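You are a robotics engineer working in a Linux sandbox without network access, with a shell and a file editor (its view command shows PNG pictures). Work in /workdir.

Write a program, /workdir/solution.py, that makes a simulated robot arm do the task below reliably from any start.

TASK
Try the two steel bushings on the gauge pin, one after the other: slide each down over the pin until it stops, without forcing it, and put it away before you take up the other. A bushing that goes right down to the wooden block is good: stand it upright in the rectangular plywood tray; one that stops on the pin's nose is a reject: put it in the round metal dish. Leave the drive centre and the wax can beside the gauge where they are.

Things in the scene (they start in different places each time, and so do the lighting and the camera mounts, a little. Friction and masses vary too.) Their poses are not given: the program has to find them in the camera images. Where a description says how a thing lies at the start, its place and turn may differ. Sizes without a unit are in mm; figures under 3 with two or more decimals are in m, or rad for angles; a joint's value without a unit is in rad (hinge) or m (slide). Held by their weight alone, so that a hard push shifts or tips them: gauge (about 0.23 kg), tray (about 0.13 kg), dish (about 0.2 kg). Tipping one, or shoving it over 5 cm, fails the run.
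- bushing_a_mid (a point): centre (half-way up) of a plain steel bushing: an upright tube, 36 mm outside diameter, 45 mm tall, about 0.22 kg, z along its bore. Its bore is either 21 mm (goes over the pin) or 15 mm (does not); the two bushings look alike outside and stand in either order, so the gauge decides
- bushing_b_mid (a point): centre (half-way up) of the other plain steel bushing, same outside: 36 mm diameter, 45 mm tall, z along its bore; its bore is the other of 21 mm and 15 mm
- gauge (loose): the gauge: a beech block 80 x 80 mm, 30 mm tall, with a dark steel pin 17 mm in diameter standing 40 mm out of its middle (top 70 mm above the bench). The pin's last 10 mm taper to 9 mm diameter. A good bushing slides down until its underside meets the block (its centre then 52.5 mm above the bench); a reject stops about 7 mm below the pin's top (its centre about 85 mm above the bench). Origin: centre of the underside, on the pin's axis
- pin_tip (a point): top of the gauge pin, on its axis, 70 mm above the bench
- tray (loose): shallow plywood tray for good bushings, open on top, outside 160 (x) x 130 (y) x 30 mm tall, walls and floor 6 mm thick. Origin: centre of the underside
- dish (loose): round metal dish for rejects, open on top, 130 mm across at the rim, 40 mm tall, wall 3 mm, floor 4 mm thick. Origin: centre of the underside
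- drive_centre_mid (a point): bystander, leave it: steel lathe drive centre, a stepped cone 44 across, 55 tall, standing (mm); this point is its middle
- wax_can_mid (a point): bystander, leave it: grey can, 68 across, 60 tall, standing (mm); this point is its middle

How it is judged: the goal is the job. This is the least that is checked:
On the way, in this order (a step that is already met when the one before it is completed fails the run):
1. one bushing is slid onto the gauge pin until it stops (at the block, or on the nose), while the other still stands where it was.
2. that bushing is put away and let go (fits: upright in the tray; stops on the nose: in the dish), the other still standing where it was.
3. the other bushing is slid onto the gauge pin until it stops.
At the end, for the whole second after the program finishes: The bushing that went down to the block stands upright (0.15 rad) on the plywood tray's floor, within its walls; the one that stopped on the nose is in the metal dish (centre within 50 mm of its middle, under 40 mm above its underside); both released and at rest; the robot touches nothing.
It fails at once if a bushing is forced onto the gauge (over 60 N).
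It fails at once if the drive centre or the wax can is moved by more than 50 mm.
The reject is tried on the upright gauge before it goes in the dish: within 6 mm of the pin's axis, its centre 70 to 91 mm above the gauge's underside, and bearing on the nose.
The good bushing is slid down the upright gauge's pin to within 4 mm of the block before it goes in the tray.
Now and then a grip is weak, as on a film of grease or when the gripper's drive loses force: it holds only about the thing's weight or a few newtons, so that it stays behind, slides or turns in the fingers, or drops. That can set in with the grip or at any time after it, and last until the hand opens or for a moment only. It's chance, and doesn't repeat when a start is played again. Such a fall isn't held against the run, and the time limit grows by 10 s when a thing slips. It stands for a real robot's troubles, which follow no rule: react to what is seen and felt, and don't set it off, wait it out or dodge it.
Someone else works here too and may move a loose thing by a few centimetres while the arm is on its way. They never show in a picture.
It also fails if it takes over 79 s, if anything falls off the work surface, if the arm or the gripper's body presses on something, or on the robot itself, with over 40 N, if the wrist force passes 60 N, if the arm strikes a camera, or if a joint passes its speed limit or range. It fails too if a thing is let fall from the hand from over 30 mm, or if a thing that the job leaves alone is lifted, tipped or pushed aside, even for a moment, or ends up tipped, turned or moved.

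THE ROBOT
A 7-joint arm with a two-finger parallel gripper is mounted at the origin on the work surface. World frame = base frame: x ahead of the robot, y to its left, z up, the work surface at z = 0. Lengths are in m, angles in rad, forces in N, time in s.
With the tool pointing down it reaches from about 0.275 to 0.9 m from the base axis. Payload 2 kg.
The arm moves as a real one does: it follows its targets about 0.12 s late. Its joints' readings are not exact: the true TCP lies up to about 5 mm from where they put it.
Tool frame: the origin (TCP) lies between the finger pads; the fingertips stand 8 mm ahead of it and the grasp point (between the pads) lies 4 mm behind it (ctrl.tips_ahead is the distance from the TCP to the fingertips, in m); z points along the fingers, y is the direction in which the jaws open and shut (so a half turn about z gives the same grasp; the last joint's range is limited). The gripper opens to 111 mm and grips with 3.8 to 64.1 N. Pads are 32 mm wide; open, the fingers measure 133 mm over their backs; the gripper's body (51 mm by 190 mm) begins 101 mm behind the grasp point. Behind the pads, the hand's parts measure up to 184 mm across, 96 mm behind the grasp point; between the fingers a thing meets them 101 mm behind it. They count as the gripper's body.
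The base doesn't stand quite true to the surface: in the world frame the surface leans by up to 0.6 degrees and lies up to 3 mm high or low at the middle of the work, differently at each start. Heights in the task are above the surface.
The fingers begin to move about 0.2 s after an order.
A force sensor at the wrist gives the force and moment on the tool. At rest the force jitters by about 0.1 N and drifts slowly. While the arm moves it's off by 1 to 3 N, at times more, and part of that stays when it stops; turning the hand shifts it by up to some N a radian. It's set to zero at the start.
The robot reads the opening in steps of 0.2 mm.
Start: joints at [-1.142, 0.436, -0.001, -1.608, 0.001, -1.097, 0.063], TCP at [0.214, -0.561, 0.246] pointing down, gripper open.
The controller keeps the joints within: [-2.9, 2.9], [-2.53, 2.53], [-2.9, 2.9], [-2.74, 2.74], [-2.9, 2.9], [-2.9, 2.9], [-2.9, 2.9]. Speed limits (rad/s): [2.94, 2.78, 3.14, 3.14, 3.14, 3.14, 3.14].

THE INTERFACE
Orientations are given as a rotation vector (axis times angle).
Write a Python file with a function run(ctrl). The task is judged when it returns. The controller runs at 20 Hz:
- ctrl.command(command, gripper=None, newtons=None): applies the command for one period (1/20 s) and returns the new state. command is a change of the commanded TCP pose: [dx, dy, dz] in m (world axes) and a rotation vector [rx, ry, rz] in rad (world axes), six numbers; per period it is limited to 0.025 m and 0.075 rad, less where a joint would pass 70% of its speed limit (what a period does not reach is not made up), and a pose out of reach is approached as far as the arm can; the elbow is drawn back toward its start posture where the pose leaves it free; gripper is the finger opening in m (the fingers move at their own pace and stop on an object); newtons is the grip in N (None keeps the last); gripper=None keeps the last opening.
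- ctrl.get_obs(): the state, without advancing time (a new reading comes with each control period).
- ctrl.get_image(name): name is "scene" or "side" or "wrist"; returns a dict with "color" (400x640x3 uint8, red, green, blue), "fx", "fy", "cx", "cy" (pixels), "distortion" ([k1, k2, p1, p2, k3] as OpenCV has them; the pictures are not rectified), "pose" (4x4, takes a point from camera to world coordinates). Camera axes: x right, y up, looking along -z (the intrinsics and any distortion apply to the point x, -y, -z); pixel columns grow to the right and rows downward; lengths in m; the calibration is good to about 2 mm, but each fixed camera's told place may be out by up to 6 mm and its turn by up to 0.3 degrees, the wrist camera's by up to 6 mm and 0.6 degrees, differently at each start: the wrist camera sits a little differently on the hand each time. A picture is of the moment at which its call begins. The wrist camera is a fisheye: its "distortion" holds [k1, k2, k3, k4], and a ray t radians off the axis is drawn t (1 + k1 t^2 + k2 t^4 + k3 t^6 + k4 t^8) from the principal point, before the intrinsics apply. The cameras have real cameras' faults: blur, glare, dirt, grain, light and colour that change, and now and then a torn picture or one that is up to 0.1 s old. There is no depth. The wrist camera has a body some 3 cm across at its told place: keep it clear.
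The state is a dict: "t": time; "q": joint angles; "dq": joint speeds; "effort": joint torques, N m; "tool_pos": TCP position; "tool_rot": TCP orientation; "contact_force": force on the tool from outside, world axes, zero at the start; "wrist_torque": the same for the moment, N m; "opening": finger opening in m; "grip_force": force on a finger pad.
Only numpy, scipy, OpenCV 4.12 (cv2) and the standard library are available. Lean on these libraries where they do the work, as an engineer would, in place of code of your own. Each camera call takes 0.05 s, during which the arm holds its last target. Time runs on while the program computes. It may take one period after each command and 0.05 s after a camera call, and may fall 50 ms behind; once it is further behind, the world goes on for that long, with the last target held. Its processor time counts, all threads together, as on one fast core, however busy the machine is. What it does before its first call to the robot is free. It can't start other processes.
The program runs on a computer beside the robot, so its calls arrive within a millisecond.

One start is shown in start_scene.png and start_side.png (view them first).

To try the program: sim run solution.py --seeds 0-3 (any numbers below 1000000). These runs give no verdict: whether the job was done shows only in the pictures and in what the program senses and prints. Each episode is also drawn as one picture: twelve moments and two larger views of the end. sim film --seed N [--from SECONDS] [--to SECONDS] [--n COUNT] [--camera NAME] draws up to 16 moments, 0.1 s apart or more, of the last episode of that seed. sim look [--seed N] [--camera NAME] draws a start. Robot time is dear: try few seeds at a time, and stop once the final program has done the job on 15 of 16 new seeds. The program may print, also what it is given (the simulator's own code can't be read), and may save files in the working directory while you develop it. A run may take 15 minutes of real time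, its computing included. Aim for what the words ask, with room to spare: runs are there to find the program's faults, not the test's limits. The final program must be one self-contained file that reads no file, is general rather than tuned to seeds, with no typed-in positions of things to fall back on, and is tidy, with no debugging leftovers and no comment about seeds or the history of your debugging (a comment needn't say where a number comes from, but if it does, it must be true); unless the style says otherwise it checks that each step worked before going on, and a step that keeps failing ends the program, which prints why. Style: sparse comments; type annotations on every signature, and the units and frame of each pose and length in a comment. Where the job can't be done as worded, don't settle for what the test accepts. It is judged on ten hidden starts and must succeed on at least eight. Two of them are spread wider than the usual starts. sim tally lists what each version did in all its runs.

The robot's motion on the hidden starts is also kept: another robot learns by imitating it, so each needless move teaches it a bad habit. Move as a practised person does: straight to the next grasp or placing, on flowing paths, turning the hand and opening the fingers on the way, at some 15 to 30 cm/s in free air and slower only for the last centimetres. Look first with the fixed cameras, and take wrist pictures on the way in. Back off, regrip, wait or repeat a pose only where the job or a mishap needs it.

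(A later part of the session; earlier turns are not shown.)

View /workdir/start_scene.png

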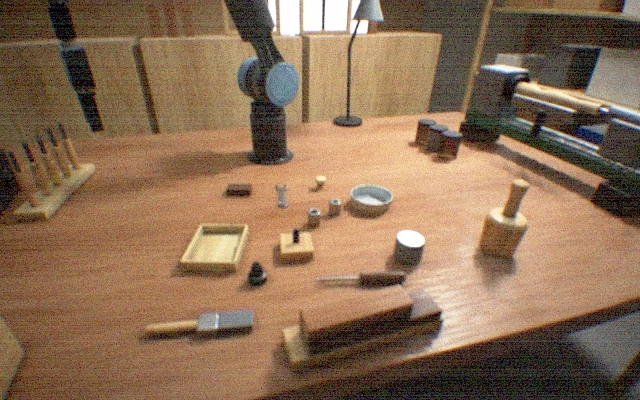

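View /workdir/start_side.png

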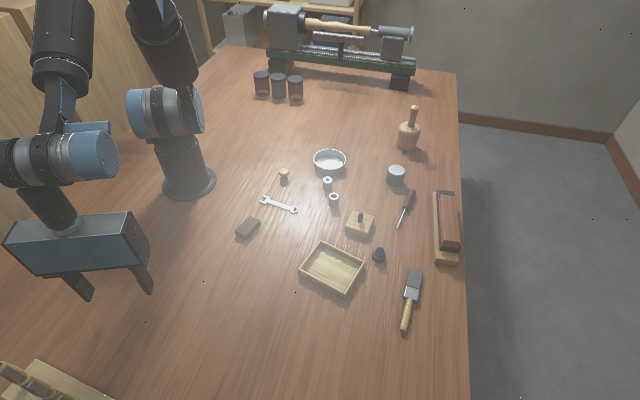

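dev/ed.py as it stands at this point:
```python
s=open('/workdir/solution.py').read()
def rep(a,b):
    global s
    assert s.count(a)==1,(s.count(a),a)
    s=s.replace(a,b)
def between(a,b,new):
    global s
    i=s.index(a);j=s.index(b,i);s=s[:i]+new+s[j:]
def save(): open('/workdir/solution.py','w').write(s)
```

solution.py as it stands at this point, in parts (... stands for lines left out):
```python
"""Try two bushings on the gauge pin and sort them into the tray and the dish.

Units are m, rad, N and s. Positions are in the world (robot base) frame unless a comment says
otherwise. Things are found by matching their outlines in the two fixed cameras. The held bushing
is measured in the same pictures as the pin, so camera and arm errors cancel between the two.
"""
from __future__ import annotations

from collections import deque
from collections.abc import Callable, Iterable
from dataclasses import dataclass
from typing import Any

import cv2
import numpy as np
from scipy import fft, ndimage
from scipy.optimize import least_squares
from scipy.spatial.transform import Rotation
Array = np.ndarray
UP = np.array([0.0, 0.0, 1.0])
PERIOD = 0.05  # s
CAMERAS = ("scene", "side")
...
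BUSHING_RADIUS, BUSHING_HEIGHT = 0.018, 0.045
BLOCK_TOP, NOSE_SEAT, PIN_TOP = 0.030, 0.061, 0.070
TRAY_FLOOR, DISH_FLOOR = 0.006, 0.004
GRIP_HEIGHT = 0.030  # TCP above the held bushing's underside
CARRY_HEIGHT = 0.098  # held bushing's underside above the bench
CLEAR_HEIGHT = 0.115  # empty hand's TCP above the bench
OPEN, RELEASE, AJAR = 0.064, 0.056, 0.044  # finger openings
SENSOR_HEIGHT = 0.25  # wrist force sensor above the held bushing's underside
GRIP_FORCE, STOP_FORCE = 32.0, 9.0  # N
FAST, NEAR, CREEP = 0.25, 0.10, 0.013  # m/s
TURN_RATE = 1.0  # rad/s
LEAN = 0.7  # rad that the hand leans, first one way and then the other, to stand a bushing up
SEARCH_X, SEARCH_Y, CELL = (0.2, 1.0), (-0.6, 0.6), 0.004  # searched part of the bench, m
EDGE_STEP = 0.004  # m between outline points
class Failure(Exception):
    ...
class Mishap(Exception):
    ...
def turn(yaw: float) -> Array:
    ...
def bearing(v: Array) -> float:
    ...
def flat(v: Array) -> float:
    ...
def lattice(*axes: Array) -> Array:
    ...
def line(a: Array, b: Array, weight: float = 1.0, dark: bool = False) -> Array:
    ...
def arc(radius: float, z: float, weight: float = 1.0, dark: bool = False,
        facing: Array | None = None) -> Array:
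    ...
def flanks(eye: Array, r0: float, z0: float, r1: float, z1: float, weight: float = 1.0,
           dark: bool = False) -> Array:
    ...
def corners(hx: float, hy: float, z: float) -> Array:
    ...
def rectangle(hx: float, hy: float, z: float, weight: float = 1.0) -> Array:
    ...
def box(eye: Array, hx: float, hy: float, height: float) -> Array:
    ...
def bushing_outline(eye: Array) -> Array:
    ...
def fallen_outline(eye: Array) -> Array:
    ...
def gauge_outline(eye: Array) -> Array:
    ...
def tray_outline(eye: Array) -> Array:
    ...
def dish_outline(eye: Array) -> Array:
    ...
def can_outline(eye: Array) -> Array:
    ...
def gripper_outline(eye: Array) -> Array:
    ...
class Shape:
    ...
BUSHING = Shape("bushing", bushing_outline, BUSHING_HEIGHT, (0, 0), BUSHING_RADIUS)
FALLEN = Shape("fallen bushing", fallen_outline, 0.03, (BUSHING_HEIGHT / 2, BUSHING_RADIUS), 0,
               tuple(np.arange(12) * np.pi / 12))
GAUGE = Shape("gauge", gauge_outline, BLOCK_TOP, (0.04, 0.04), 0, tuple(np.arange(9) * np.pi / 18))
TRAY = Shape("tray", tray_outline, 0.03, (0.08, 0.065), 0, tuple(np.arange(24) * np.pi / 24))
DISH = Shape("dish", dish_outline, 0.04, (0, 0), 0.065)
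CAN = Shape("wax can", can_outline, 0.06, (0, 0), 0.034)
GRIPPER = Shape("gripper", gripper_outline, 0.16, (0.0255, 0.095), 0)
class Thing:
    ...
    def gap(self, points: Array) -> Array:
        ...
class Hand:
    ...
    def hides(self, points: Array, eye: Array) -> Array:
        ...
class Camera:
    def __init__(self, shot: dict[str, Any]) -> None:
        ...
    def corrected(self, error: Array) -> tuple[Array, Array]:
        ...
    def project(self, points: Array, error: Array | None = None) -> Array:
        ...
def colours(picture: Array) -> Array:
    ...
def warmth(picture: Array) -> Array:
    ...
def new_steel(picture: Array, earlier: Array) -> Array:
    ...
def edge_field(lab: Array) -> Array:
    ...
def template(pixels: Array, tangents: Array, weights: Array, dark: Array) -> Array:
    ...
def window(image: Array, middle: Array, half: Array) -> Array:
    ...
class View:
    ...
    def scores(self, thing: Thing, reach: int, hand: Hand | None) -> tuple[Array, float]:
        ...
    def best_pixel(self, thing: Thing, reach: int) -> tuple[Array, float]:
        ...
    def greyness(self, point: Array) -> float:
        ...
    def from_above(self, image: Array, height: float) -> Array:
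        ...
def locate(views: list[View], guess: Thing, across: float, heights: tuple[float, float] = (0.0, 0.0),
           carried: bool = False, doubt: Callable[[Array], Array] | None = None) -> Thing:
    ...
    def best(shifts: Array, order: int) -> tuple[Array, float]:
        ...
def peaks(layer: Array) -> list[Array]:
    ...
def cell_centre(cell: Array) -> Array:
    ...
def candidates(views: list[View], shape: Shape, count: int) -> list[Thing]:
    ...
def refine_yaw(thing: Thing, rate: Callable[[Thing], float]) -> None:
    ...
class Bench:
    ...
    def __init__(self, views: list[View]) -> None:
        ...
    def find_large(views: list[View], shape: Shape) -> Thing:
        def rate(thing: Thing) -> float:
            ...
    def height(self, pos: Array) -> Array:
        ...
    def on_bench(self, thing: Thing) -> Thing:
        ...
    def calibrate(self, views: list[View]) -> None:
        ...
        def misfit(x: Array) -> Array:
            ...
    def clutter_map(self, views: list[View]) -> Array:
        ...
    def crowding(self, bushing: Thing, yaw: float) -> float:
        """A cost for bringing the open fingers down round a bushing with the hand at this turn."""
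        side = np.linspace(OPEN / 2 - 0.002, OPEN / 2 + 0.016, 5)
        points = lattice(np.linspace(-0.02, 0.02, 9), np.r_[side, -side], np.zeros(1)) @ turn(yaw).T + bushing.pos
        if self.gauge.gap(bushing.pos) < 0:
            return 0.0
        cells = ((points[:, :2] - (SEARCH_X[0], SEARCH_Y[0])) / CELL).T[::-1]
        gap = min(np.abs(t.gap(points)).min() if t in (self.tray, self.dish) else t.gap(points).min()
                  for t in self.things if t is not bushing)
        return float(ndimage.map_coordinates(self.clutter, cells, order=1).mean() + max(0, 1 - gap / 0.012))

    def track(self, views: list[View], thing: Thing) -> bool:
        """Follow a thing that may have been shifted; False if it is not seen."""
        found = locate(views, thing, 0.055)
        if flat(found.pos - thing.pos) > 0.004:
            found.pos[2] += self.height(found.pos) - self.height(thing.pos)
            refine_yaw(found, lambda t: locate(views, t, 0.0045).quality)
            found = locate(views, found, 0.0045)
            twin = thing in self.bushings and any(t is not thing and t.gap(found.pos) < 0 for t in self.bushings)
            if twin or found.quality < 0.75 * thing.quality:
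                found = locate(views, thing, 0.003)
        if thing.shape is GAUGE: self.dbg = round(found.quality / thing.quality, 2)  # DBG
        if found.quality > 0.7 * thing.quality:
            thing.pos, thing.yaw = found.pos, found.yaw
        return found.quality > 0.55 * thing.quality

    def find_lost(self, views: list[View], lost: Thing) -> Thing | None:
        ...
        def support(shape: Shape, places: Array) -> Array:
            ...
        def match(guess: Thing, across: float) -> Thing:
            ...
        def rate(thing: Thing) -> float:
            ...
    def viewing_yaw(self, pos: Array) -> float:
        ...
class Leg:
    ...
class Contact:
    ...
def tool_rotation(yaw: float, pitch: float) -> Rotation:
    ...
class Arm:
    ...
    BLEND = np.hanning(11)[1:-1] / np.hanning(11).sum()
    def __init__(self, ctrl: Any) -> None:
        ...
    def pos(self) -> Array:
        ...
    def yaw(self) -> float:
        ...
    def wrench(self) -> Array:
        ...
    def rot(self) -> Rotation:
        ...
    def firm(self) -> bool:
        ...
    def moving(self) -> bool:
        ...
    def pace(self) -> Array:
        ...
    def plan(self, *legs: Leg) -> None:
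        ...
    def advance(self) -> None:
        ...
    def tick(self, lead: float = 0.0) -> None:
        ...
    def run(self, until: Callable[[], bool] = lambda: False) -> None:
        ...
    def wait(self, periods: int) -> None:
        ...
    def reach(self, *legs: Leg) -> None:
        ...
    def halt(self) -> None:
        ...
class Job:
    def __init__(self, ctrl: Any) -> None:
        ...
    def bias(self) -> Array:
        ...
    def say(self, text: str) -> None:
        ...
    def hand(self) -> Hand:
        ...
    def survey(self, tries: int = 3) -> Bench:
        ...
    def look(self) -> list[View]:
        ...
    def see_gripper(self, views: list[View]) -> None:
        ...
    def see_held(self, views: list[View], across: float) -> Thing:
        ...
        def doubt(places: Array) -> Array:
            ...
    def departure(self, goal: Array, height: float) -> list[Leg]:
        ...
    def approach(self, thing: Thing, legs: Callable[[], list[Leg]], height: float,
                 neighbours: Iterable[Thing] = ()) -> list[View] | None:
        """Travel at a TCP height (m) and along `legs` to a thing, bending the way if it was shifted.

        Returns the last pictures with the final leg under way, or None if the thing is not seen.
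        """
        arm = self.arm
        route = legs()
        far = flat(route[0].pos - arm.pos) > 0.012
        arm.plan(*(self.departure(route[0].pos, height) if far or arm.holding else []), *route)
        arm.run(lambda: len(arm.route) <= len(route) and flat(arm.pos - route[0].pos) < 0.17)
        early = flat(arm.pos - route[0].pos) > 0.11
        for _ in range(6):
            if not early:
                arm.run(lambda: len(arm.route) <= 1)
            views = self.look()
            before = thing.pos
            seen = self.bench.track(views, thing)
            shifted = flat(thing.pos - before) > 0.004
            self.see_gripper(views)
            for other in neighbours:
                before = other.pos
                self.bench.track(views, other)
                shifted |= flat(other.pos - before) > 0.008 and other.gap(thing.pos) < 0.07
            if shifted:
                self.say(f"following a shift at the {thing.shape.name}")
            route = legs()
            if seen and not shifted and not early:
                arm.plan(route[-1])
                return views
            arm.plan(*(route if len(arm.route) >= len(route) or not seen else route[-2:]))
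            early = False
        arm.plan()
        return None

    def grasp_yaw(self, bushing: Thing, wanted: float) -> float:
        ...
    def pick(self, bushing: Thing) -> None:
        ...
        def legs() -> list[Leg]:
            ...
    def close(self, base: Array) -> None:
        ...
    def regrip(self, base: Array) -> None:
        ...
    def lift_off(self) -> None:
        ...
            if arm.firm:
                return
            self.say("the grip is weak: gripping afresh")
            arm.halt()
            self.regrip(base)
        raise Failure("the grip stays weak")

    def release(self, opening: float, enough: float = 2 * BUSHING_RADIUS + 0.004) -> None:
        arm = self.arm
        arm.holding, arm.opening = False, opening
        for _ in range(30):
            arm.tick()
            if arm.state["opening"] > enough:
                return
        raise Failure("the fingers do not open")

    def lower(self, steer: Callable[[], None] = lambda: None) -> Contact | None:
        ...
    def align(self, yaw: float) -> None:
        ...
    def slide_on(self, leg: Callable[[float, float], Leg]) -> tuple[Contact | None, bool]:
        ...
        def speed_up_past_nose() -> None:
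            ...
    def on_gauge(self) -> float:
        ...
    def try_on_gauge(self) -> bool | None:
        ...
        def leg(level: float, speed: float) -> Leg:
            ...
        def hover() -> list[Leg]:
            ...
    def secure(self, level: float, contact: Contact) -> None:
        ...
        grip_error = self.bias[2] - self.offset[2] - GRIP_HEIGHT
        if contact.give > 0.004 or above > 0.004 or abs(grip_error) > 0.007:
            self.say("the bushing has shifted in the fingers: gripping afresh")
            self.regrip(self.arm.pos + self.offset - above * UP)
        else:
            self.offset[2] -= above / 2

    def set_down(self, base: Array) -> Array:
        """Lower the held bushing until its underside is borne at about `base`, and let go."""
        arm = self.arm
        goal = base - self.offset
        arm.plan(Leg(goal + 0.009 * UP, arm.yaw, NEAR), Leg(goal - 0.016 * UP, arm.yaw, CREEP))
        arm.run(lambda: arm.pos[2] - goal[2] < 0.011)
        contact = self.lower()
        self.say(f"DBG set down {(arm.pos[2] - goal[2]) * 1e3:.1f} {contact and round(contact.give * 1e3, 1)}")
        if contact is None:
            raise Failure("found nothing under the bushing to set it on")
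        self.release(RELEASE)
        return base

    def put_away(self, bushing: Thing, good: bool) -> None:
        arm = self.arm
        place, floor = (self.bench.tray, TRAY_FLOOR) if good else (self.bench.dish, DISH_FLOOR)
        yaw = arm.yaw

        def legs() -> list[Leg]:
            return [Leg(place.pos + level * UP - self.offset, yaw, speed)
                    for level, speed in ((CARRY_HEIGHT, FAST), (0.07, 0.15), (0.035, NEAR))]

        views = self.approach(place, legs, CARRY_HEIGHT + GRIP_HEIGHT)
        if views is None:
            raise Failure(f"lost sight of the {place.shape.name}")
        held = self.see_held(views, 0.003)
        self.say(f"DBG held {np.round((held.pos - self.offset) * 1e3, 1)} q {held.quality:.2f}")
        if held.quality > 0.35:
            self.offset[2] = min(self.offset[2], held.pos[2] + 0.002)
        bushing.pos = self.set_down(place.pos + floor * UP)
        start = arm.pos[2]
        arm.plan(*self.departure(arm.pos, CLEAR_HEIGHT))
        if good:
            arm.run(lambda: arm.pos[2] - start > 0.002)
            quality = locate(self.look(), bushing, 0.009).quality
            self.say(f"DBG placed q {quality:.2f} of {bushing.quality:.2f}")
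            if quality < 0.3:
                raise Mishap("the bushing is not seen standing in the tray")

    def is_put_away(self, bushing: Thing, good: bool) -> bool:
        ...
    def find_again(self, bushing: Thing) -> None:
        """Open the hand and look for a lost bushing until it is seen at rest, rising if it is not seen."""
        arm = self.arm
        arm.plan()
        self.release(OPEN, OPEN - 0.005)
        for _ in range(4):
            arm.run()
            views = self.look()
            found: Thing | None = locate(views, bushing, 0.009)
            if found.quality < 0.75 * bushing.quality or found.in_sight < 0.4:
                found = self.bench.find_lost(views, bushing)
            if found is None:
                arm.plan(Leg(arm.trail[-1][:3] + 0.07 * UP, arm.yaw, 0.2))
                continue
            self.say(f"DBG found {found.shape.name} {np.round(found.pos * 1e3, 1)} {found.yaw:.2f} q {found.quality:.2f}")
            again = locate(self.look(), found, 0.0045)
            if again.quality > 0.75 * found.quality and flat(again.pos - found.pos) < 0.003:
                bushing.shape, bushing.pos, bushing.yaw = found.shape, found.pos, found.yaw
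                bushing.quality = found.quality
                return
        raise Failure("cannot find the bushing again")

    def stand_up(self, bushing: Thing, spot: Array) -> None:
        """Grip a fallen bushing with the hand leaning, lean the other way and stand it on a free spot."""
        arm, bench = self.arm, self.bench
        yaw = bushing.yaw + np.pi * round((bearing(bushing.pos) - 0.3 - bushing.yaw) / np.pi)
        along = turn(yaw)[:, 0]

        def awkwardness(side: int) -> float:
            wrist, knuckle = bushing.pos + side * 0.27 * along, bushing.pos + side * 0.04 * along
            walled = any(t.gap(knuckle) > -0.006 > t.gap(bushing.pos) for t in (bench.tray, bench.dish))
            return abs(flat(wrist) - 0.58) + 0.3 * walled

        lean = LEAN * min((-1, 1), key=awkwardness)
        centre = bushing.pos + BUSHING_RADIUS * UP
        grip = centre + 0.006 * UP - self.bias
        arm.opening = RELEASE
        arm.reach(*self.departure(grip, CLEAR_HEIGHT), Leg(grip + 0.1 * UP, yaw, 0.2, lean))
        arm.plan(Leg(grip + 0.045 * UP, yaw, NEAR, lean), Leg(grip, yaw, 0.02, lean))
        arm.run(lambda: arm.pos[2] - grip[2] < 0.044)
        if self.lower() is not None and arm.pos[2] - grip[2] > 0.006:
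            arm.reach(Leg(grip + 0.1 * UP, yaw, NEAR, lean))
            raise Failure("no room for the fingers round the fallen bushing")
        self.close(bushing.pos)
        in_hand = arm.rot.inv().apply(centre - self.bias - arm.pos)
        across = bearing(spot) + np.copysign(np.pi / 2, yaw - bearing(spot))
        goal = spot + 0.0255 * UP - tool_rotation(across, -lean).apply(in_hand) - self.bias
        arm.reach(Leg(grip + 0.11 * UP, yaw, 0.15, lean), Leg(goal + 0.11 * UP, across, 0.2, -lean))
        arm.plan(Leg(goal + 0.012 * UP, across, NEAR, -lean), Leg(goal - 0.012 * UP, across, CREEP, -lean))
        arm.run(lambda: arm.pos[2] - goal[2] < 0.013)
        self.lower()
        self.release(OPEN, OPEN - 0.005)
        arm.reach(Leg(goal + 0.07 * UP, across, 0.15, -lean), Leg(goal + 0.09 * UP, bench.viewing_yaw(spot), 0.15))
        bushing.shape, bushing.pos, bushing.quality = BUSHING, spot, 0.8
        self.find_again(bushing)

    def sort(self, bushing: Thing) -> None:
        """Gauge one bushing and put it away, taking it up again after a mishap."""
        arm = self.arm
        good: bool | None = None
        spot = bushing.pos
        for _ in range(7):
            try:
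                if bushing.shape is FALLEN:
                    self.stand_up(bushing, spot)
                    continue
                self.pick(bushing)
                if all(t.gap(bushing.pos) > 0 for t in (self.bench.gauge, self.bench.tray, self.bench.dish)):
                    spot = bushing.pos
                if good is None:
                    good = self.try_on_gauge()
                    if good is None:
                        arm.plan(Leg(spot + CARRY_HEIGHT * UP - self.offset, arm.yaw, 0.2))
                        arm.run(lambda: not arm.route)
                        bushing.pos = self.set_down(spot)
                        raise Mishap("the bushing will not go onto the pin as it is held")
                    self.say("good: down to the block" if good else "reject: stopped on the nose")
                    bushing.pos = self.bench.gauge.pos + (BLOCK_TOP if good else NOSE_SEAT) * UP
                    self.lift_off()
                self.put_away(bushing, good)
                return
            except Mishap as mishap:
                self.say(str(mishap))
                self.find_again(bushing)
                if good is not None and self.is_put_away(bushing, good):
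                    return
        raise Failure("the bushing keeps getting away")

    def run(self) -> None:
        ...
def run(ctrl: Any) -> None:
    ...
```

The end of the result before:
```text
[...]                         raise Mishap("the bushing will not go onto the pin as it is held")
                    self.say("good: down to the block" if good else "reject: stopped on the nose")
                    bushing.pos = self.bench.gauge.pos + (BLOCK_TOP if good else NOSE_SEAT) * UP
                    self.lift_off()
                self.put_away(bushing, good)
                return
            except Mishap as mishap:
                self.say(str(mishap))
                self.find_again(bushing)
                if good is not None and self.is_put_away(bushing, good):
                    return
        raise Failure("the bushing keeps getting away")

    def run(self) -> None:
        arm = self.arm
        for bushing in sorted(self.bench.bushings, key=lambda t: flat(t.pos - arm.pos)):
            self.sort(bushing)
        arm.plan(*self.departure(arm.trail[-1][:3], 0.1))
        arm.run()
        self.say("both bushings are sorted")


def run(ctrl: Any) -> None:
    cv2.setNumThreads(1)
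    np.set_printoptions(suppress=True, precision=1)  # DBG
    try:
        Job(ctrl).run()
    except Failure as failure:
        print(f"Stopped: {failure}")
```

```bash
cd /workdir/dev; cp ../solution.py dbg_solution.py; python3 - <<'E'
import ed
ed.s=''.join(l for l in ed.s.splitlines(True) if 'DBG' not in l)
from ed import rep,between,save
rep("found.quality > 0.55 * thing.quality","found.quality > 0.42 * thing.quality")
rep('''            arm.plan(*(route if len(arm.route) >= len(route) or not seen else route[-2:]))
''','''            from_top = len(arm.route) >= len(route) or not seen or (shifted and arm.holding)
            arm.plan(*(route if from_top else route[-2:]))
''')
rep("goal - 0.016 * UP","goal - 0.03 * UP")
rep('''    def set_down(self, base: Array) -> Array:
        """Lower the held bushing until its underside is borne at about `base`, and let go."""''','''    def set_down(self, bushing: Thing, base: Array) -> None:
        """Lower the held bushing until its underside is borne at about `base` (m, as seen), and let go."""''')
rep('''        contact = self.lower()
        if contact is None:
''','''        if self.lower() is None:
''')
rep('''        self.release(RELEASE)
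        return base
''','''        self.release(RELEASE)
        bushing.pos = base
''')
rep("bushing.pos = self.set_down(place.pos + floor * UP)","self.set_down(bushing, place.pos + floor * UP)")
rep("bushing.pos = self.set_down(spot)","self.set_down(bushing, spot)")
rep('''            quality = locate(self.look(), bushing, 0.009).quality
            if quality < 0.3:''','''            if locate(self.look(), bushing, 0.009).quality < 0.3:''')
rep('raise Failure("no room for','raise Mishap("no room for')
rep('''                bushing.quality = found.quality
''','''                bushing.quality = found.quality
                self.say(f"found the {found.shape.name}")
''')
rep('''    def release(self, opening: float, enough: float = 2 * BUSHING_RADIUS + 0.004) -> None:
''','''    def release(self, opening: float, enough: float = 2 * BUSHING_RADIUS + 0.004) -> None:
        """Open the fingers to `opening` (m) and return once they are `enough` (m) apart."""
''')
rep('''stand it on a free spot."""''','''stand it on `spot` (m, as seen)."""''')
rep('''        self.lower()
        self.release(OPEN''','''        if self.lower() is None:
            raise Failure("found nothing under the bushing to stand it on")
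        self.release(OPEN''')
rep("goal - 0.012 * UP, across","goal - 0.02 * UP, across")
rep('''is measured in the same pictures as the pin, so camera and arm errors cancel between the two.
''','''is measured in the same pictures as the pin, so camera and arm errors cancel between the two.
"As seen" means the world frame as the cameras have it; the TCP and the arm's routes are in the
world frame as the joints have it. The wrist camera is not used: its pictures can be wholly black.
''')
rep('''        if self.gauge.gap(bushing.pos) < 0:
            return 0.0
''','')
rep('''        side = np.linspace(OPEN''','''        if self.gauge.gap(bushing.pos) < 0:
            return 0.0
        side = np.linspace(OPEN''')
save()
E
cd ..; awk 'length>120{print FILENAME":"NR}' solution.py; wc -l solution.py; sed -n '1,/^class Job/p' solution.py
```

```text
1083 solution.py
"""Try two bushings on the gauge pin and sort them into the tray and the dish.

Units are m, rad, N and s. Positions are in the world (robot base) frame unless a comment says
otherwise. Things are found by matching their outlines in the two fixed cameras. The held bushing
is measured in the same pictures as the pin, so camera and arm errors cancel between the two.
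"As seen" means the world frame as the cameras have it; the TCP and the arm's routes are in the
world frame as the joints have it. The wrist camera is not used: its pictures can be wholly black.
"""
from __future__ import annotations

from collections import deque
from collections.abc import Callable, Iterable
from dataclasses import dataclass
from typing import Any

import cv2
import numpy as np
from scipy import fft, ndimage
from scipy.optimize import least_squares
from scipy.spatial.transform import Rotation

Array = np.ndarray
UP = np.array([0.0, 0.0, 1.0])
PERIOD = 0.05  # s
CAMERAS = ("scene", "side")

# Sizes, m; heights are above each thing's underside.
BUSHING_RADIUS, BUSHING_HEIGHT = 0.018, 0.045
BLOCK_TOP, NOSE_SEAT, PIN_TOP = 0.030, 0.061, 0.070
TRAY_FLOOR, DISH_FLOOR = 0.006, 0.004
GRIP_HEIGHT = 0.030  # TCP above the held bushing's underside
CARRY_HEIGHT = 0.098  # held bushing's underside above the bench
CLEAR_HEIGHT = 0.115  # empty hand's TCP above the bench
OPEN, RELEASE, AJAR = 0.064, 0.056, 0.044  # finger openings
SENSOR_HEIGHT = 0.25  # wrist force sensor above the held bushing's underside
GRIP_FORCE, STOP_FORCE = 32.0, 9.0  # N
FAST, NEAR, CREEP = 0.25, 0.10, 0.013  # m/s
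TURN_RATE = 1.0  # rad/s
LEAN = 0.7  # rad that the hand leans, first one way and then the other, to stand a bushing up

SEARCH_X, SEARCH_Y, CELL = (0.2, 1.0), (-0.6, 0.6), 0.004  # searched part of the bench, m
EDGE_STEP = 0.004  # m between outline points


class Failure(Exception):
    """The job cannot go on."""


class Mishap(Exception):
    """The bushing is not, or no longer, properly in the hand."""


def turn(yaw: float) -> Array:
    c, s = np.cos(yaw), np.sin(yaw)
    return np.array([[c, -s, 0.0], [s, c, 0.0], [0.0, 0.0, 1.0]])


def bearing(v: Array) -> float:
    return float(np.arctan2(v[1], v[0]))


def flat(v: Array) -> float:
    """Horizontal length of a vector."""
    return float(np.hypot(v[0], v[1]))


def lattice(*axes: Array) -> Array:
    return np.stack(np.meshgrid(*axes, indexing="ij"), -1).reshape(-1, len(axes))


# Outlines. One row per point: position (m, thing's frame, origin on its underside), unit tangent,
# weight, and 1 if the edge is known to be darker on its left. `eye` is the camera in that frame.

def line(a: Array, b: Array, weight: float = 1.0, dark: bool = False) -> Array:
    length = np.linalg.norm(b - a)
    n = max(2, round(length / EDGE_STEP))
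    points = a + (np.arange(n)[:, None] + 0.5) / n * (b - a)
    return np.hstack([points, np.tile([*(b - a) / length, weight, dark], (n, 1))])


def arc(radius: float, z: float, weight: float = 1.0, dark: bool = False,
        facing: Array | None = None) -> Array:
    """A level circle, or its half that faces a point."""
    middle, half = (0.0, np.pi) if facing is None else (bearing(facing), np.pi / 2)
    n = round(2 * half * radius / EDGE_STEP)
    angle = middle + half * ((2 * np.arange(n) + 1) / n - 1)
    c, s, one = np.cos(angle), np.sin(angle), np.ones(n)
    return np.column_stack([radius * c, radius * s, z * one, -s, c, 0 * one, weight * one, dark * one])


def flanks(eye: Array, r0: float, z0: float, r1: float, z1: float, weight: float = 1.0,
           dark: bool = False) -> Array:
    """The two silhouette lines of an upright cylinder or cone."""
    right = np.array([-eye[1], eye[0], 0.0]) / flat(eye)
    return np.vstack([line(z0 * UP + r0 * right, z1 * UP + r1 * right, weight, dark),
                      line(z1 * UP - r1 * right, z0 * UP - r0 * right, weight, dark)])


def corners(hx: float, hy: float, z: float) -> Array:
    return np.array([[hx, hy, z], [-hx, hy, z], [-hx, -hy, z], [hx, -hy, z]])


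def rectangle(hx: float, hy: float, z: float, weight: float = 1.0) -> Array:
    c = corners(hx, hy, z)
    return np.vstack([line(c[i - 1], c[i], weight) for i in range(4)])


def box(eye: Array, hx: float, hy: float, height: float) -> Array:
    c = corners(hx, hy, 0.0)
    front = [eye[1] > hy, eye[0] < -hx, eye[1] < -hy, eye[0] > hx]
    feet = [line(c[i], c[(i + 1) % 4], 0.4) for i in range(4) if front[i]]
    posts = [line(c[i], c[i] + height * UP, 0.7) for i in range(4) if front[i] != front[i - 1]]
    return np.vstack([rectangle(hx, hy, height), *feet, *posts])


def bushing_outline(eye: Array) -> Array:
    """As it shows in pictures, with rounded edges and a lip brighter than the wall below it."""
    bright_lip = arc(BUSHING_RADIUS, 0.0435, dark=True, facing=eye)
    bright_lip[:, 3:6] *= -1
    return np.vstack([arc(BUSHING_RADIUS, 0.0455, facing=-eye), arc(BUSHING_RADIUS, 0.0435, facing=eye),
                      bright_lip, arc(0.008, BUSHING_HEIGHT, 1.5, dark=True),
                      flanks(eye, BUSHING_RADIUS, 0.002, BUSHING_RADIUS, 0.043),
                      arc(0.0168, 0.0, 0.7, facing=eye)])


def fallen_outline(eye: Array) -> Array:
    """A bushing on its side, its bore along x."""
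    rot = Rotation.from_euler("y", np.copysign(np.pi / 2, eye[0])).as_matrix()
    origin = BUSHING_RADIUS * UP - BUSHING_HEIGHT / 2 * rot[:, 2]
    eye = (eye - origin) @ rot
    edges = np.vstack([arc(BUSHING_RADIUS, BUSHING_HEIGHT), arc(0.008, BUSHING_HEIGHT, 1.5, dark=True),
                       flanks(eye, BUSHING_RADIUS, 0.0, BUSHING_RADIUS, BUSHING_HEIGHT),
                       arc(BUSHING_RADIUS, 0.0, facing=eye)])
    return np.hstack([edges[:, :3] @ rot.T + origin, edges[:, 3:6] @ rot.T, edges[:, 6:]])


def gauge_outline(eye: Array) -> Array:
    return np.vstack([box(eye, 0.04, 0.04, BLOCK_TOP),
                      flanks(eye, 0.0085, BLOCK_TOP, 0.0085, 0.06, 5.0, dark=True),
                      flanks(eye, 0.0085, 0.06, 0.0045, PIN_TOP, 2.0, dark=True),
                      arc(0.0085, BLOCK_TOP, 2.0, dark=True, facing=eye)])


def tray_outline(eye: Array) -> Array:
    return np.vstack([box(eye, 0.08, 0.065, 0.03), rectangle(0.074, 0.059, 0.03, 0.5)])


def dish_outline(eye: Array) -> Array:
    return arc(0.064, 0.04)


def can_outline(eye: Array) -> Array:
    return np.vstack([arc(0.034, 0.06), flanks(eye, 0.034, 0.0, 0.034, 0.06), arc(0.034, 0.0, 0.7, facing=eye)])


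def gripper_outline(eye: Array) -> Array:
    """The body of a gripper that points down; the origin is the TCP."""
    base = 0.116 * UP
    return box(eye - base, 0.0255, 0.0945, 0.091) + np.r_[base, np.zeros(5)]


@dataclass(frozen=True)
class Shape:
    name: str
    outline: Callable[[Array], Array]
    rim: float  # height of the top edge, m
    half: tuple[float, float]  # half sizes of the footprint's straight part, m
    radius: float  # rounding added to that footprint, m
    yaws: tuple[float, ...] = (0.0,)  # turns to try, rad


BUSHING = Shape("bushing", bushing_outline, BUSHING_HEIGHT, (0, 0), BUSHING_RADIUS)
FALLEN = Shape("fallen bushing", fallen_outline, 0.03, (BUSHING_HEIGHT / 2, BUSHING_RADIUS), 0,
               tuple(np.arange(12) * np.pi / 12))
GAUGE = Shape("gauge", gauge_outline, BLOCK_TOP, (0.04, 0.04), 0, tuple(np.arange(9) * np.pi / 18))
TRAY = Shape("tray", tray_outline, 0.03, (0.08, 0.065), 0, tuple(np.arange(24) * np.pi / 24))
DISH = Shape("dish", dish_outline, 0.04, (0, 0), 0.065)
CAN = Shape("wax can", can_outline, 0.06, (0, 0), 0.034)
GRIPPER = Shape("gripper", gripper_outline, 0.16, (0.0255, 0.095), 0)


@dataclass(eq=False)
class Thing:
    shape: Shape
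    pos: Array  # centre of the underside, m, world frame as the cameras see it
    yaw: float = 0.0
    quality: float = 0.0  # outline match: about 1 when good, about 0 on bare bench
    in_sight: float = 1.0  # share of the outline that the hand did not hide

    def gap(self, points: Array) -> Array:
        """Horizontal distance (m) from the footprint to world points, negative inside."""
        local = np.abs((points - self.pos) @ turn(self.yaw))[..., :2] - self.shape.half
        outside = np.linalg.norm(np.maximum(local, 0), axis=-1)
        return outside + np.minimum(local.max(-1), 0) - self.shape.radius


@dataclass
class Hand:
    pos: Array  # TCP, m, world
    rot: Array  # tool frame to world
    opening: float  # m
    bias: Array  # the TCP as the cameras see it, less `pos`, as far as known; m

    def hides(self, points: Array, eye: Array) -> Array:
        """Which world points lie behind the fingers, the gripper's body or the wrist."""
        w = self.opening / 2 + 0.0055
        middles = np.array([[0, w, -0.05], [0, -w, -0.05], [0, 0, -0.155], [0, 0, -0.38]])  # m, tool
        halves = np.array([[0.019, 0.005, 0.061]] * 2 + [[0.032, 0.1, 0.056], [0.05, 0.05, 0.18]])
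        start = ((points - self.pos - self.bias) @ self.rot)[:, None] - middles
        ray = ((eye - points) @ self.rot)[:, None] + 1e-9
        a, b = (-halves - start) / ray, (halves - start) / ray
        return (np.maximum(np.minimum(a, b).max(-1), 0) < np.maximum(a, b).min(-1)).any(1)


class Camera:
    def __init__(self, shot: dict[str, Any]) -> None:
        self.focal = np.array([shot["fx"], shot["fy"]])
        self.centre = np.array([shot["cx"], shot["cy"]])
        self.radial = np.asarray(shot["distortion"])[[0, 1, 4]]
        self.rot, self.eye = shot["pose"][:3, :3], shot["pose"][:3, 3]  # camera to world; m

    def corrected(self, error: Array) -> tuple[Array, Array]:
        """The pose after a shift (m) and a turn (rotation vector), both in world axes."""
        return cv2.Rodrigues(error[3:])[0] @ self.rot, self.eye + error[:3]

    def project(self, points: Array, error: Array | None = None) -> Array:
        """Pixels of world points."""
        rot, eye = (self.rot, self.eye) if error is None else self.corrected(error)
        local = (points - eye) @ rot
        xy = local[..., :2] / local[..., 2:] * (-1, 1)
        r2 = (xy ** 2).sum(-1, keepdims=True)
        k1, k2, k3 = self.radial
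        return xy * (1 + r2 * (k1 + r2 * (k2 + r2 * k3))) * self.focal + self.centre


def colours(picture: Array) -> Array:
    """Smoothed Lab colours with the hue stressed."""
    lab = cv2.cvtColor(picture, cv2.COLOR_RGB2Lab).astype(np.float32)
    lab[..., 1:] = 3.0 * cv2.GaussianBlur(lab[..., 1:], (0, 0), 0.8)
    return cv2.GaussianBlur(lab, (0, 0), 0.6)


def warmth(picture: Array) -> Array:
    """Per pixel: high on wood, about 0 on steel."""
    red, _, blue = cv2.split(cv2.GaussianBlur(picture.astype(np.float32), (0, 0), 1.2))
    return (red - blue) / (red + blue + 20)


def new_steel(picture: Array, earlier: Array) -> Array:
    """0 to 1 per pixel: it has changed since the earlier picture, and from wood colour towards grey."""
    change, greying = colours(picture) - colours(earlier), warmth(earlier) - warmth(picture)
    change = np.linalg.norm(change - cv2.blur(change, (61, 61)), axis=2)
    steel = 0.35 * np.clip(change / 40, 0, 1) + 0.65 * np.clip((greying - np.median(greying)) / 0.12, 0, 1)
    return cv2.GaussianBlur(steel, (0, 0), 1.5)


def edge_field(lab: Array) -> Array:
    """Per pixel, relative to local contrast: the edge's doubled angle and the brightness slope."""
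    gx = cv2.Sobel(lab, cv2.CV_32F, 1, 0, scale=0.125)
    gy = cv2.Sobel(lab, cv2.CV_32F, 0, 1, scale=0.125)
    xx, xy, yy = (cv2.transform(p, np.ones((1, 3))) for p in (gx * gx, gx * gy, gy * gy))
    contrast = np.sqrt(cv2.GaussianBlur(xx + yy, (0, 0), 3.0) + 9.0)
    scale = contrast * np.sqrt(xx + yy + 1e-3)
    return cv2.merge([(xx - yy) / scale, 2 * xy / scale, gx[..., 0] / contrast, gy[..., 0] / contrast])


def template(pixels: Array, tangents: Array, weights: Array, dark: Array) -> Array:
    """Kernel that scores an edge field against outline points given about the kernel's middle."""
    normal = np.arctan2(tangents[:, 0], -tangents[:, 1])
    values = weights[:, None] * np.column_stack([(1 - dark) * np.cos(2 * normal), (1 - dark) * np.sin(2 * normal),
                                                 dark * np.cos(normal), dark * np.sin(normal)])
    half = np.ceil(np.abs(pixels).max(0)).astype(int) + 1
    kernel = np.zeros((2 * half[1] + 1, 2 * half[0] + 1, 4), np.float32)
    for step in ((0, 0), (0, 1), (1, 0), (1, 1)):
        cell = np.floor(pixels).astype(int) + step
        share = np.prod(1 - np.abs(cell - pixels), axis=1)
        np.add.at(kernel, tuple((cell + half).T[::-1]), values * share[:, None])
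    return kernel


def window(image: Array, middle: Array, half: Array) -> Array:
    """The pixels within `half` (columns, rows) of `middle`, the border repeated where needed."""
    cols, rows = (np.arange(m - h, m + h + 1) for m, h in zip(middle, half))
    return image.take(rows, 0, mode="clip").take(cols, 1, mode="clip")


@dataclass
class View:
    camera: Camera
    picture: Array
    hand: Hand  # as the joints put it when the picture was taken

    def scores(self, thing: Thing, reach: int, hand: Hand | None) -> tuple[Array, float]:
        """Outline match for every shift of up to `reach` pixels, and the share that `hand` leaves in sight."""
        rot = turn(thing.yaw)
        edges = thing.shape.outline((self.camera.eye - thing.pos) @ rot)
        points = edges[:, :3] @ rot.T + thing.pos
        pixels = self.camera.project(points)
        tangents = self.camera.project(points + 1e-3 * edges[:, 3:6] @ rot.T) - pixels
        weights = edges[:, 6] * np.linalg.norm(tangents, axis=1)
        weights /= weights.sum()
        if hand is not None:
            weights[hand.hides(points, self.camera.eye)] = 0
        middle = np.round(pixels.mean(0)).astype(int)
        kernel = template(pixels - middle, tangents, weights, edges[:, 7])
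        pad = 6
        half = np.array(kernel.shape[1::-1]) // 2 + reach + pad
        field = edge_field(colours(window(self.picture, middle, half)))[pad:-pad, pad:-pad]
        return cv2.matchTemplate(field, kernel, cv2.TM_CCORR), float(weights.sum())

    def best_pixel(self, thing: Thing, reach: int) -> tuple[Array, float]:
        """Where this camera alone sees the centre of the thing's rim, and how well."""
        scores, _ = self.scores(thing, reach, None)
        fine = np.arange(-0.6, 0.61, 0.1)
        cells = np.unravel_index(scores.argmax(), scores.shape) + lattice(fine, fine)
        values = ndimage.map_coordinates(scores, cells.T, mode="nearest")
        rim = self.camera.project(thing.pos + thing.shape.rim * UP)
        return rim + cells[values.argmax()][::-1] - reach, float(values.max())

    def greyness(self, point: Array) -> float:
        """-1 to 1: how much greyer a world point looks than its surroundings."""
        patch = warmth(window(self.picture, np.round(self.camera.project(point)).astype(int), np.array([18, 18])))
        return float(np.clip((np.median(patch) - patch[16:21, 14:23].mean()) / 0.1, -1, 1))
< truncated lines 325-347 >
...(view.camera, thing.pos + thing.shape.rim * UP, reach, scores, share))

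    def best(shifts: Array, order: int) -> tuple[Array, float]:
        total = sum(ndimage.map_coordinates(
            scores, (camera.project(rim + shifts) - camera.project(rim) + reach).T[::-1], order=order)
            for camera, rim, reach, scores, _ in maps)
        index = np.argmax(total if doubt is None else total - doubt(guess.pos + shifts))
        return shifts[index], float(total[index])

    coarse, fine = np.arange(-across, across + 1e-6, 0.0015), np.linspace(-0.0015, 0.0015, 13)
    shift, _ = best(lattice(coarse, coarse, np.arange(heights[0], heights[1] + 1e-6, 0.0015)), 1)
    shift, score = best(shift + lattice(fine, fine, fine if heights[1] > heights[0] else np.zeros(1)), 3)
    in_sight = float(np.mean([share for *_, share in maps]))
    return Thing(guess.shape, guess.pos + shift, guess.yaw, score / len(maps) / max(in_sight, 0.3), in_sight)


def peaks(layer: Array) -> list[Array]:
    """Cells (row, column) of the local maxima, the highest first."""
    return sorted(np.argwhere(layer == cv2.dilate(layer, np.ones((11, 11)))), key=lambda cell: -layer[tuple(cell)])


def cell_centre(cell: Array) -> Array:
    return np.array([SEARCH_X[0] + cell[1] * CELL, SEARCH_Y[0] + cell[0] * CELL, 0.0])


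def candidates(views: list[View], shape: Shape, count: int) -> list[Thing]:
    """Likely places of a shape anywhere on the bench, judged by its rim alone."""
    edges = shape.outline(np.array([1.0, 0.0, 1.0]))
    edges = edges[np.abs(edges[:, 2] - shape.rim) < 0.0016]
    fields = [edge_field(view.from_above(colours(view.picture), shape.rim)) for view in views]
    size = fields[0].shape[:2]
    spectra = fft.rfft2(np.moveaxis(fields, -1, 1))
    maps = []
    for yaw in shape.yaws:
        rot = turn(yaw)[:2].T
        kernel = template(edges[:, :3] @ rot / CELL, -edges[:, 3:6] @ rot, edges[:, 6], edges[:, 7])
        product = (spectra * fft.rfft2(np.moveaxis(kernel, -1, 0), size).conj()).sum(1)
        scene, side = np.roll(fft.irfft2(product, size), np.array(kernel.shape[:2]) // 2, (1, 2))
        maps.append(side + cv2.dilate(scene, np.ones((7, 9))))  # allows for the cameras' disagreement
    turns = np.argmax(maps, axis=0)
    return [Thing(shape, cell_centre(cell), shape.yaws[turns[tuple(cell)]])
            for cell in peaks(np.max(maps, axis=0))[:count]]


def refine_yaw(thing: Thing, rate: Callable[[Thing], float]) -> None:
    if len(thing.shape.yaws) > 1:
        steps = np.array([-0.1, 0.0, 0.1])
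        a, b, _ = np.polyfit(steps, [rate(Thing(thing.shape, thing.pos, thing.yaw + s)) for s in steps], 2)
        thing.yaw += float(np.clip(-b / (2 * min(a, -1e-6)), -0.15, 0.15))


class Bench:
    """What the fixed cameras know of the bench and the things on it."""

    def __init__(self, views: list[View]) -> None:
        self.cameras = [view.camera for view in views]
        self.plane = np.zeros(3)  # bench height (m) at the origin, and its slopes along x and y
        self.gauge, self.tray, self.dish, can = (self.find_large(views, s) for s in (GAUGE, TRAY, DISH, CAN))
        self.things = [self.gauge, self.tray, self.dish] + ([can] if can.quality > 0.7 else [])
        self.calibrate(views)
        spots = [locate(views, self.on_bench(guess), 0.009) for guess in candidates(views, BUSHING, 8)]
        spots = [t for t in spots if all(other.gap(t.pos) > 0.01 for other in self.things)]
        spots.sort(key=lambda t: -t.quality - 0.12 * sum(v.greyness(t.pos + BUSHING_HEIGHT * UP) for v in views))
        self.bushings = spots[:2]
        self.things += self.bushings
        if len(spots) < 2 or min(t.quality for t in self.things) < 0.45:
            raise Failure("cannot find the gauge, the tray, the dish and two bushings")
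        self.first_views = views
        self.clutter = self.clutter_map(views)

    @staticmethod
    def find_large(views: list[View], shape: Shape) -> Thing:
        def rate(thing: Thing) -> float:
            return float(np.mean([view.best_pixel(thing, 5)[1] for view in views]))

        thing = max(candidates(views, shape, 2), key=rate)
        refine_yaw(thing, rate)
        thing.quality = rate(thing)
        return thing

    def height(self, pos: Array) -> Array:
        return self.plane[0] + pos[..., :2] @ self.plane[1:]

    def on_bench(self, thing: Thing) -> Thing:
        """The thing, set on the bench or on whatever is under it."""
        floors = ((self.tray, TRAY_FLOOR), (self.dish, DISH_FLOOR), (self.gauge, BLOCK_TOP))
        thing.pos[2] = self.height(thing.pos) + sum(z for under, z in floors if under.gap(thing.pos) < -0.01)
        return thing

    def calibrate(self, views: list[View]) -> None:
        """Adjust the camera poses, the bench plane and the things' places until the views agree."""
        seen = np.array([[view.best_pixel(t, 5)[0] for t in self.things] for view in views])
        rims = np.array([t.shape.rim for t in self.things])
        start = np.array([t.pos[:2] for t in self.things])
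        middle = start.mean(0)
        spread = np.array(([0.003] * 3 + [0.0025] * 3) * 2 + [0.002, 0.005, 0.005])  # m and rad

        def misfit(x: Array) -> Array:
            xy = x[15:].reshape(-1, 2)
            points = np.column_stack([xy, x[12] + (xy - middle) @ x[13:15] + rims])
            pixels = [c.project(points, e) for c, e in zip(self.cameras, x[:12].reshape(2, 6))]
            return np.r_[(pixels - seen).ravel() / 0.3, x[:15] / spread]

        x = least_squares(misfit, np.r_[np.zeros(15), start.ravel()], x_scale=0.003, loss="soft_l1", f_scale=2).x
        for camera, error in zip(self.cameras, x[:12].reshape(2, 6)):
            camera.rot, camera.eye = camera.corrected(error)
        self.plane = np.r_[x[12] - middle @ x[13:15], x[13:15]]
        for thing, xy in zip(self.things, x[15:].reshape(-1, 2)):
            thing.pos = np.r_[xy, self.height(xy)]

    def clutter_map(self, views: list[View]) -> Array:
        """0 to 1 over the search area: something but a bushing stands up to fingertip height."""
        layers = []
        for view in views:
            odd = np.linalg.norm(colours(view.picture) - colours(cv2.medianBlur(view.picture, 41)), axis=2)
            odd = view.from_above(odd, 0.022)
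            layers.append(np.clip(odd / (2 * np.median(odd) + 10) - 0.5, 0, 1))
        clutter = np.minimum(*layers)
        for bushing in self.bushings:
            cell = (bushing.pos[:2] - (SEARCH_X[0], SEARCH_Y[0])) / CELL
            cv2.circle(clutter, tuple(int(round(c)) for c in cell), round(0.036 / CELL), 0, -1)
        return clutter

    def crowding(self, bushing: Thing, yaw: float) -> float:
        """A cost for bringing the open fingers down round a bushing with the hand at this turn."""
        if self.gauge.gap(bushing.pos) < 0:
            return 0.0
        side = np.linspace(OPEN / 2 - 0.002, OPEN / 2 + 0.016, 5)
        points = lattice(np.linspace(-0.02, 0.02, 9), np.r_[side, -side], np.zeros(1)) @ turn(yaw).T + bushing.pos
        cells = ((points[:, :2] - (SEARCH_X[0], SEARCH_Y[0])) / CELL).T[::-1]
        gap = min(np.abs(t.gap(points)).min() if t in (self.tray, self.dish) else t.gap(points).min()
                  for t in self.things if t is not bushing)
        return float(ndimage.map_coordinates(self.clutter, cells, order=1).mean() + max(0, 1 - gap / 0.012))

    def track(self, views: list[View], thing: Thing) -> bool:
        """Follow a thing that may have been shifted; False if it is not seen."""
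        found = locate(views, thing, 0.055)
        if flat(found.pos - thing.pos) > 0.004:
            found.pos[2] += self.height(found.pos) - self.height(thing.pos)
            refine_yaw(found, lambda t: locate(views, t, 0.0045).quality)
            found = locate(views, found, 0.0045)
            twin = thing in self.bushings and any(t is not thing and t.gap(found.pos) < 0 for t in self.bushings)
            if twin or found.quality < 0.75 * thing.quality:
                found = locate(views, thing, 0.003)
        if found.quality > 0.7 * thing.quality:
            thing.pos, thing.yaw = found.pos, found.yaw
        return found.quality > 0.42 * thing.quality

    def find_lost(self, views: list[View], lost: Thing) -> Thing | None:
        """The best match for a bushing on the pin, or wherever steel has turned up since the first look."""
        steel = [new_steel(view.picture, first.picture) for view, first in zip(views, self.first_views)]

        def support(shape: Shape, places: Array) -> Array:
            tops = places + shape.rim * UP
            return 0.3 * sum(ndimage.map_coordinates(layer, view.camera.project(tops).T[::-1], order=1)
                             * ~view.hand.hides(tops[:1], view.camera.eye) for view, layer in zip(views, steel))

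        def match(guess: Thing, across: float) -> Thing:
            return locate(views, guess, across, doubt=lambda places: -support(guess.shape, places))

        def rate(thing: Thing) -> float:
            return thing.quality * thing.in_sight + support(thing.shape, thing.pos[None])[0] / 2

        both = np.prod([view.from_above(layer, FALLEN.rim) + 0.1 for view, layer in zip(views, steel)], axis=0)
        places = [cell_centre(cell) for cell in peaks(both)[:25]]
        places = [p for p in places if not any(v.hand.hides(p[None] + FALLEN.rim * UP, v.camera.eye)[0] for v in views)]
        found = [match(self.on_bench(Thing(shape, place.copy(), yaw)), 0.018)
                 for place in places[:6] for shape in (BUSHING, FALLEN) for yaw in shape.yaws]
        found = [t for t in found if self.gauge.gap(t.pos) > -0.03]
        found += [match(Thing(BUSHING, self.gauge.pos + z * UP), 0.003) for z in (BLOCK_TOP, NOSE_SEAT)]
        best = max((t for t in found if all(b is lost or b.gap(t.pos) > 0.012 for b in self.bushings)), key=rate)
        refine_yaw(best, lambda t: match(t, 0.003).quality)
        best = match(best, 0.003)
        return best if rate(best) > 0.6 else None

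    def viewing_yaw(self, pos: Array) -> float:
        """The hand's turn at which both cameras see a bushing between the fingers."""
        scene, side = (bearing(camera.eye - pos) for camera in self.cameras)
        return side + 0.28 * (scene - side)


@dataclass
class Leg:
    pos: Array  # TCP, m, world
    yaw: float  # bearing of the tool's x axis
    speed: float  # m/s
    pitch: float = 0.0  # lean of the hand about the jaws' axis


@dataclass
class Contact:
    force: Array  # N, world axes
    push: Array  # sideways force at the bushing that would explain the wrist moment; N, world axes
    give: float  # how far the hand went on down under load, m


def tool_rotation(yaw: float, pitch: float) -> Rotation:
    return Rotation.from_euler("ZYX", [yaw, pitch, np.pi])


class Arm:
    """Follows a route of straight legs; a moving average rounds its corners and speed changes."""

    BLEND = np.hanning(11)[1:-1] / np.hanning(11).sum()

    def __init__(self, ctrl: Any) -> None:
        self.ctrl = ctrl
        self.state = ctrl.get_obs()
        rot = Rotation.from_rotvec(self.state["tool_rot"])
        self.target, self.target_rot = np.array(self.state["tool_pos"]), rot  # m, world
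        pose = np.r_[self.target, bearing(rot.as_matrix()[:, 0]), 0.0]  # x, y, z, yaw, pitch
        self.trail = deque([pose] * len(self.BLEND), maxlen=len(self.BLEND))
        self.route: list[Leg] = []
        self.opening: float | None = None
        self.holding = False

    @property
    def pos(self) -> Array:
        return np.array(self.state["tool_pos"])

    @property
    def yaw(self) -> float:
        return float(self.trail[-1][3])

    @property
    def wrench(self) -> Array:
        return np.r_[self.state["contact_force"], self.state["wrist_torque"]]

    @property
    def rot(self) -> Rotation:
        return Rotation.from_rotvec(self.state["tool_rot"])

    @property
    def firm(self) -> bool:
        return self.state["grip_force"] > 0.9 * GRIP_FORCE

    @property
    def moving(self) -> bool:
        return bool(self.route) or not np.allclose(self.trail[0], self.trail[-1], atol=1e-5)

    @property
    def pace(self) -> Array:
        """Change of the pose per period."""
        return self.BLEND @ np.gradient(np.array(self.trail), axis=0)

    def plan(self, *legs: Leg) -> None:
        if not self.moving:
            self.state = self.ctrl.get_obs()
        self.route = list(legs)

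    def advance(self) -> None:
        pose, time = self.trail[-1], PERIOD
        while self.route and time > 0:
            leg = self.route[0]
            rest = np.r_[leg.pos, leg.yaw, leg.pitch] - pose
            needed = max(np.linalg.norm(rest[:3]) / leg.speed, np.linalg.norm(rest[3:]) / TURN_RATE, 1e-6)
            pose = pose + rest * min(1.0, time / needed)
            if needed <= time:
                self.route.pop(0)
            time -= needed
        self.trail.append(pose)

    def tick(self, lead: float = 0.0) -> None:
        """One control period, aimed `lead` periods ahead; makes up for a period spent on a picture."""
        for _ in range(2 if self.ctrl.get_obs()["t"] - self.state["t"] > PERIOD / 2 else 1):
            self.advance()
        pose = self.BLEND @ np.array(self.trail) + lead * self.pace
        shift = pose[:3] - self.target
        shift *= min(1.0, 0.022 / max(np.linalg.norm(shift), 1e-9))
        spin = (tool_rotation(*pose[3:]) * self.target_rot.inv()).as_rotvec()
        spin *= min(1.0, 0.07 / max(np.linalg.norm(spin), 1e-9))
        self.target, self.target_rot = self.target + shift, Rotation.from_rotvec(spin) * self.target_rot
        self.state = self.ctrl.command(np.r_[shift, spin], gripper=self.opening, newtons=GRIP_FORCE)
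        if self.holding and self.state["opening"] < 1.5 * BUSHING_RADIUS:
            self.holding = False
            raise Mishap("the bushing slipped out of the fingers")

    def run(self, until: Callable[[], bool] = lambda: False) -> None:
        while self.moving and not until():
            self.tick()

    def wait(self, periods: int) -> None:
        for _ in range(periods):
            self.tick()

    def reach(self, *legs: Leg) -> None:
        """Follow the legs to rest and make up for whatever the joints' limits held back."""
        self.plan(*legs)
        self.run()
        for _ in range(3):
            self.wait(4)
            if np.linalg.norm(self.pos - self.target) < 0.004 and (self.rot * self.target_rot.inv()).magnitude() < 0.03:
                return
            self.target, self.target_rot = self.pos, self.rot
            self.wait(6)
        raise Failure("the arm cannot reach the pose it needs")

    def halt(self) -> None:
        """Stop on a contact, keeping just enough of the target's lead to press lightly."""
        pose = self.BLEND @ np.array(self.trail)
        pose[2] = self.pos[2] - 0.0004
        self.route = []
        self.trail.extend([pose] * len(self.trail))


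class Job:
```

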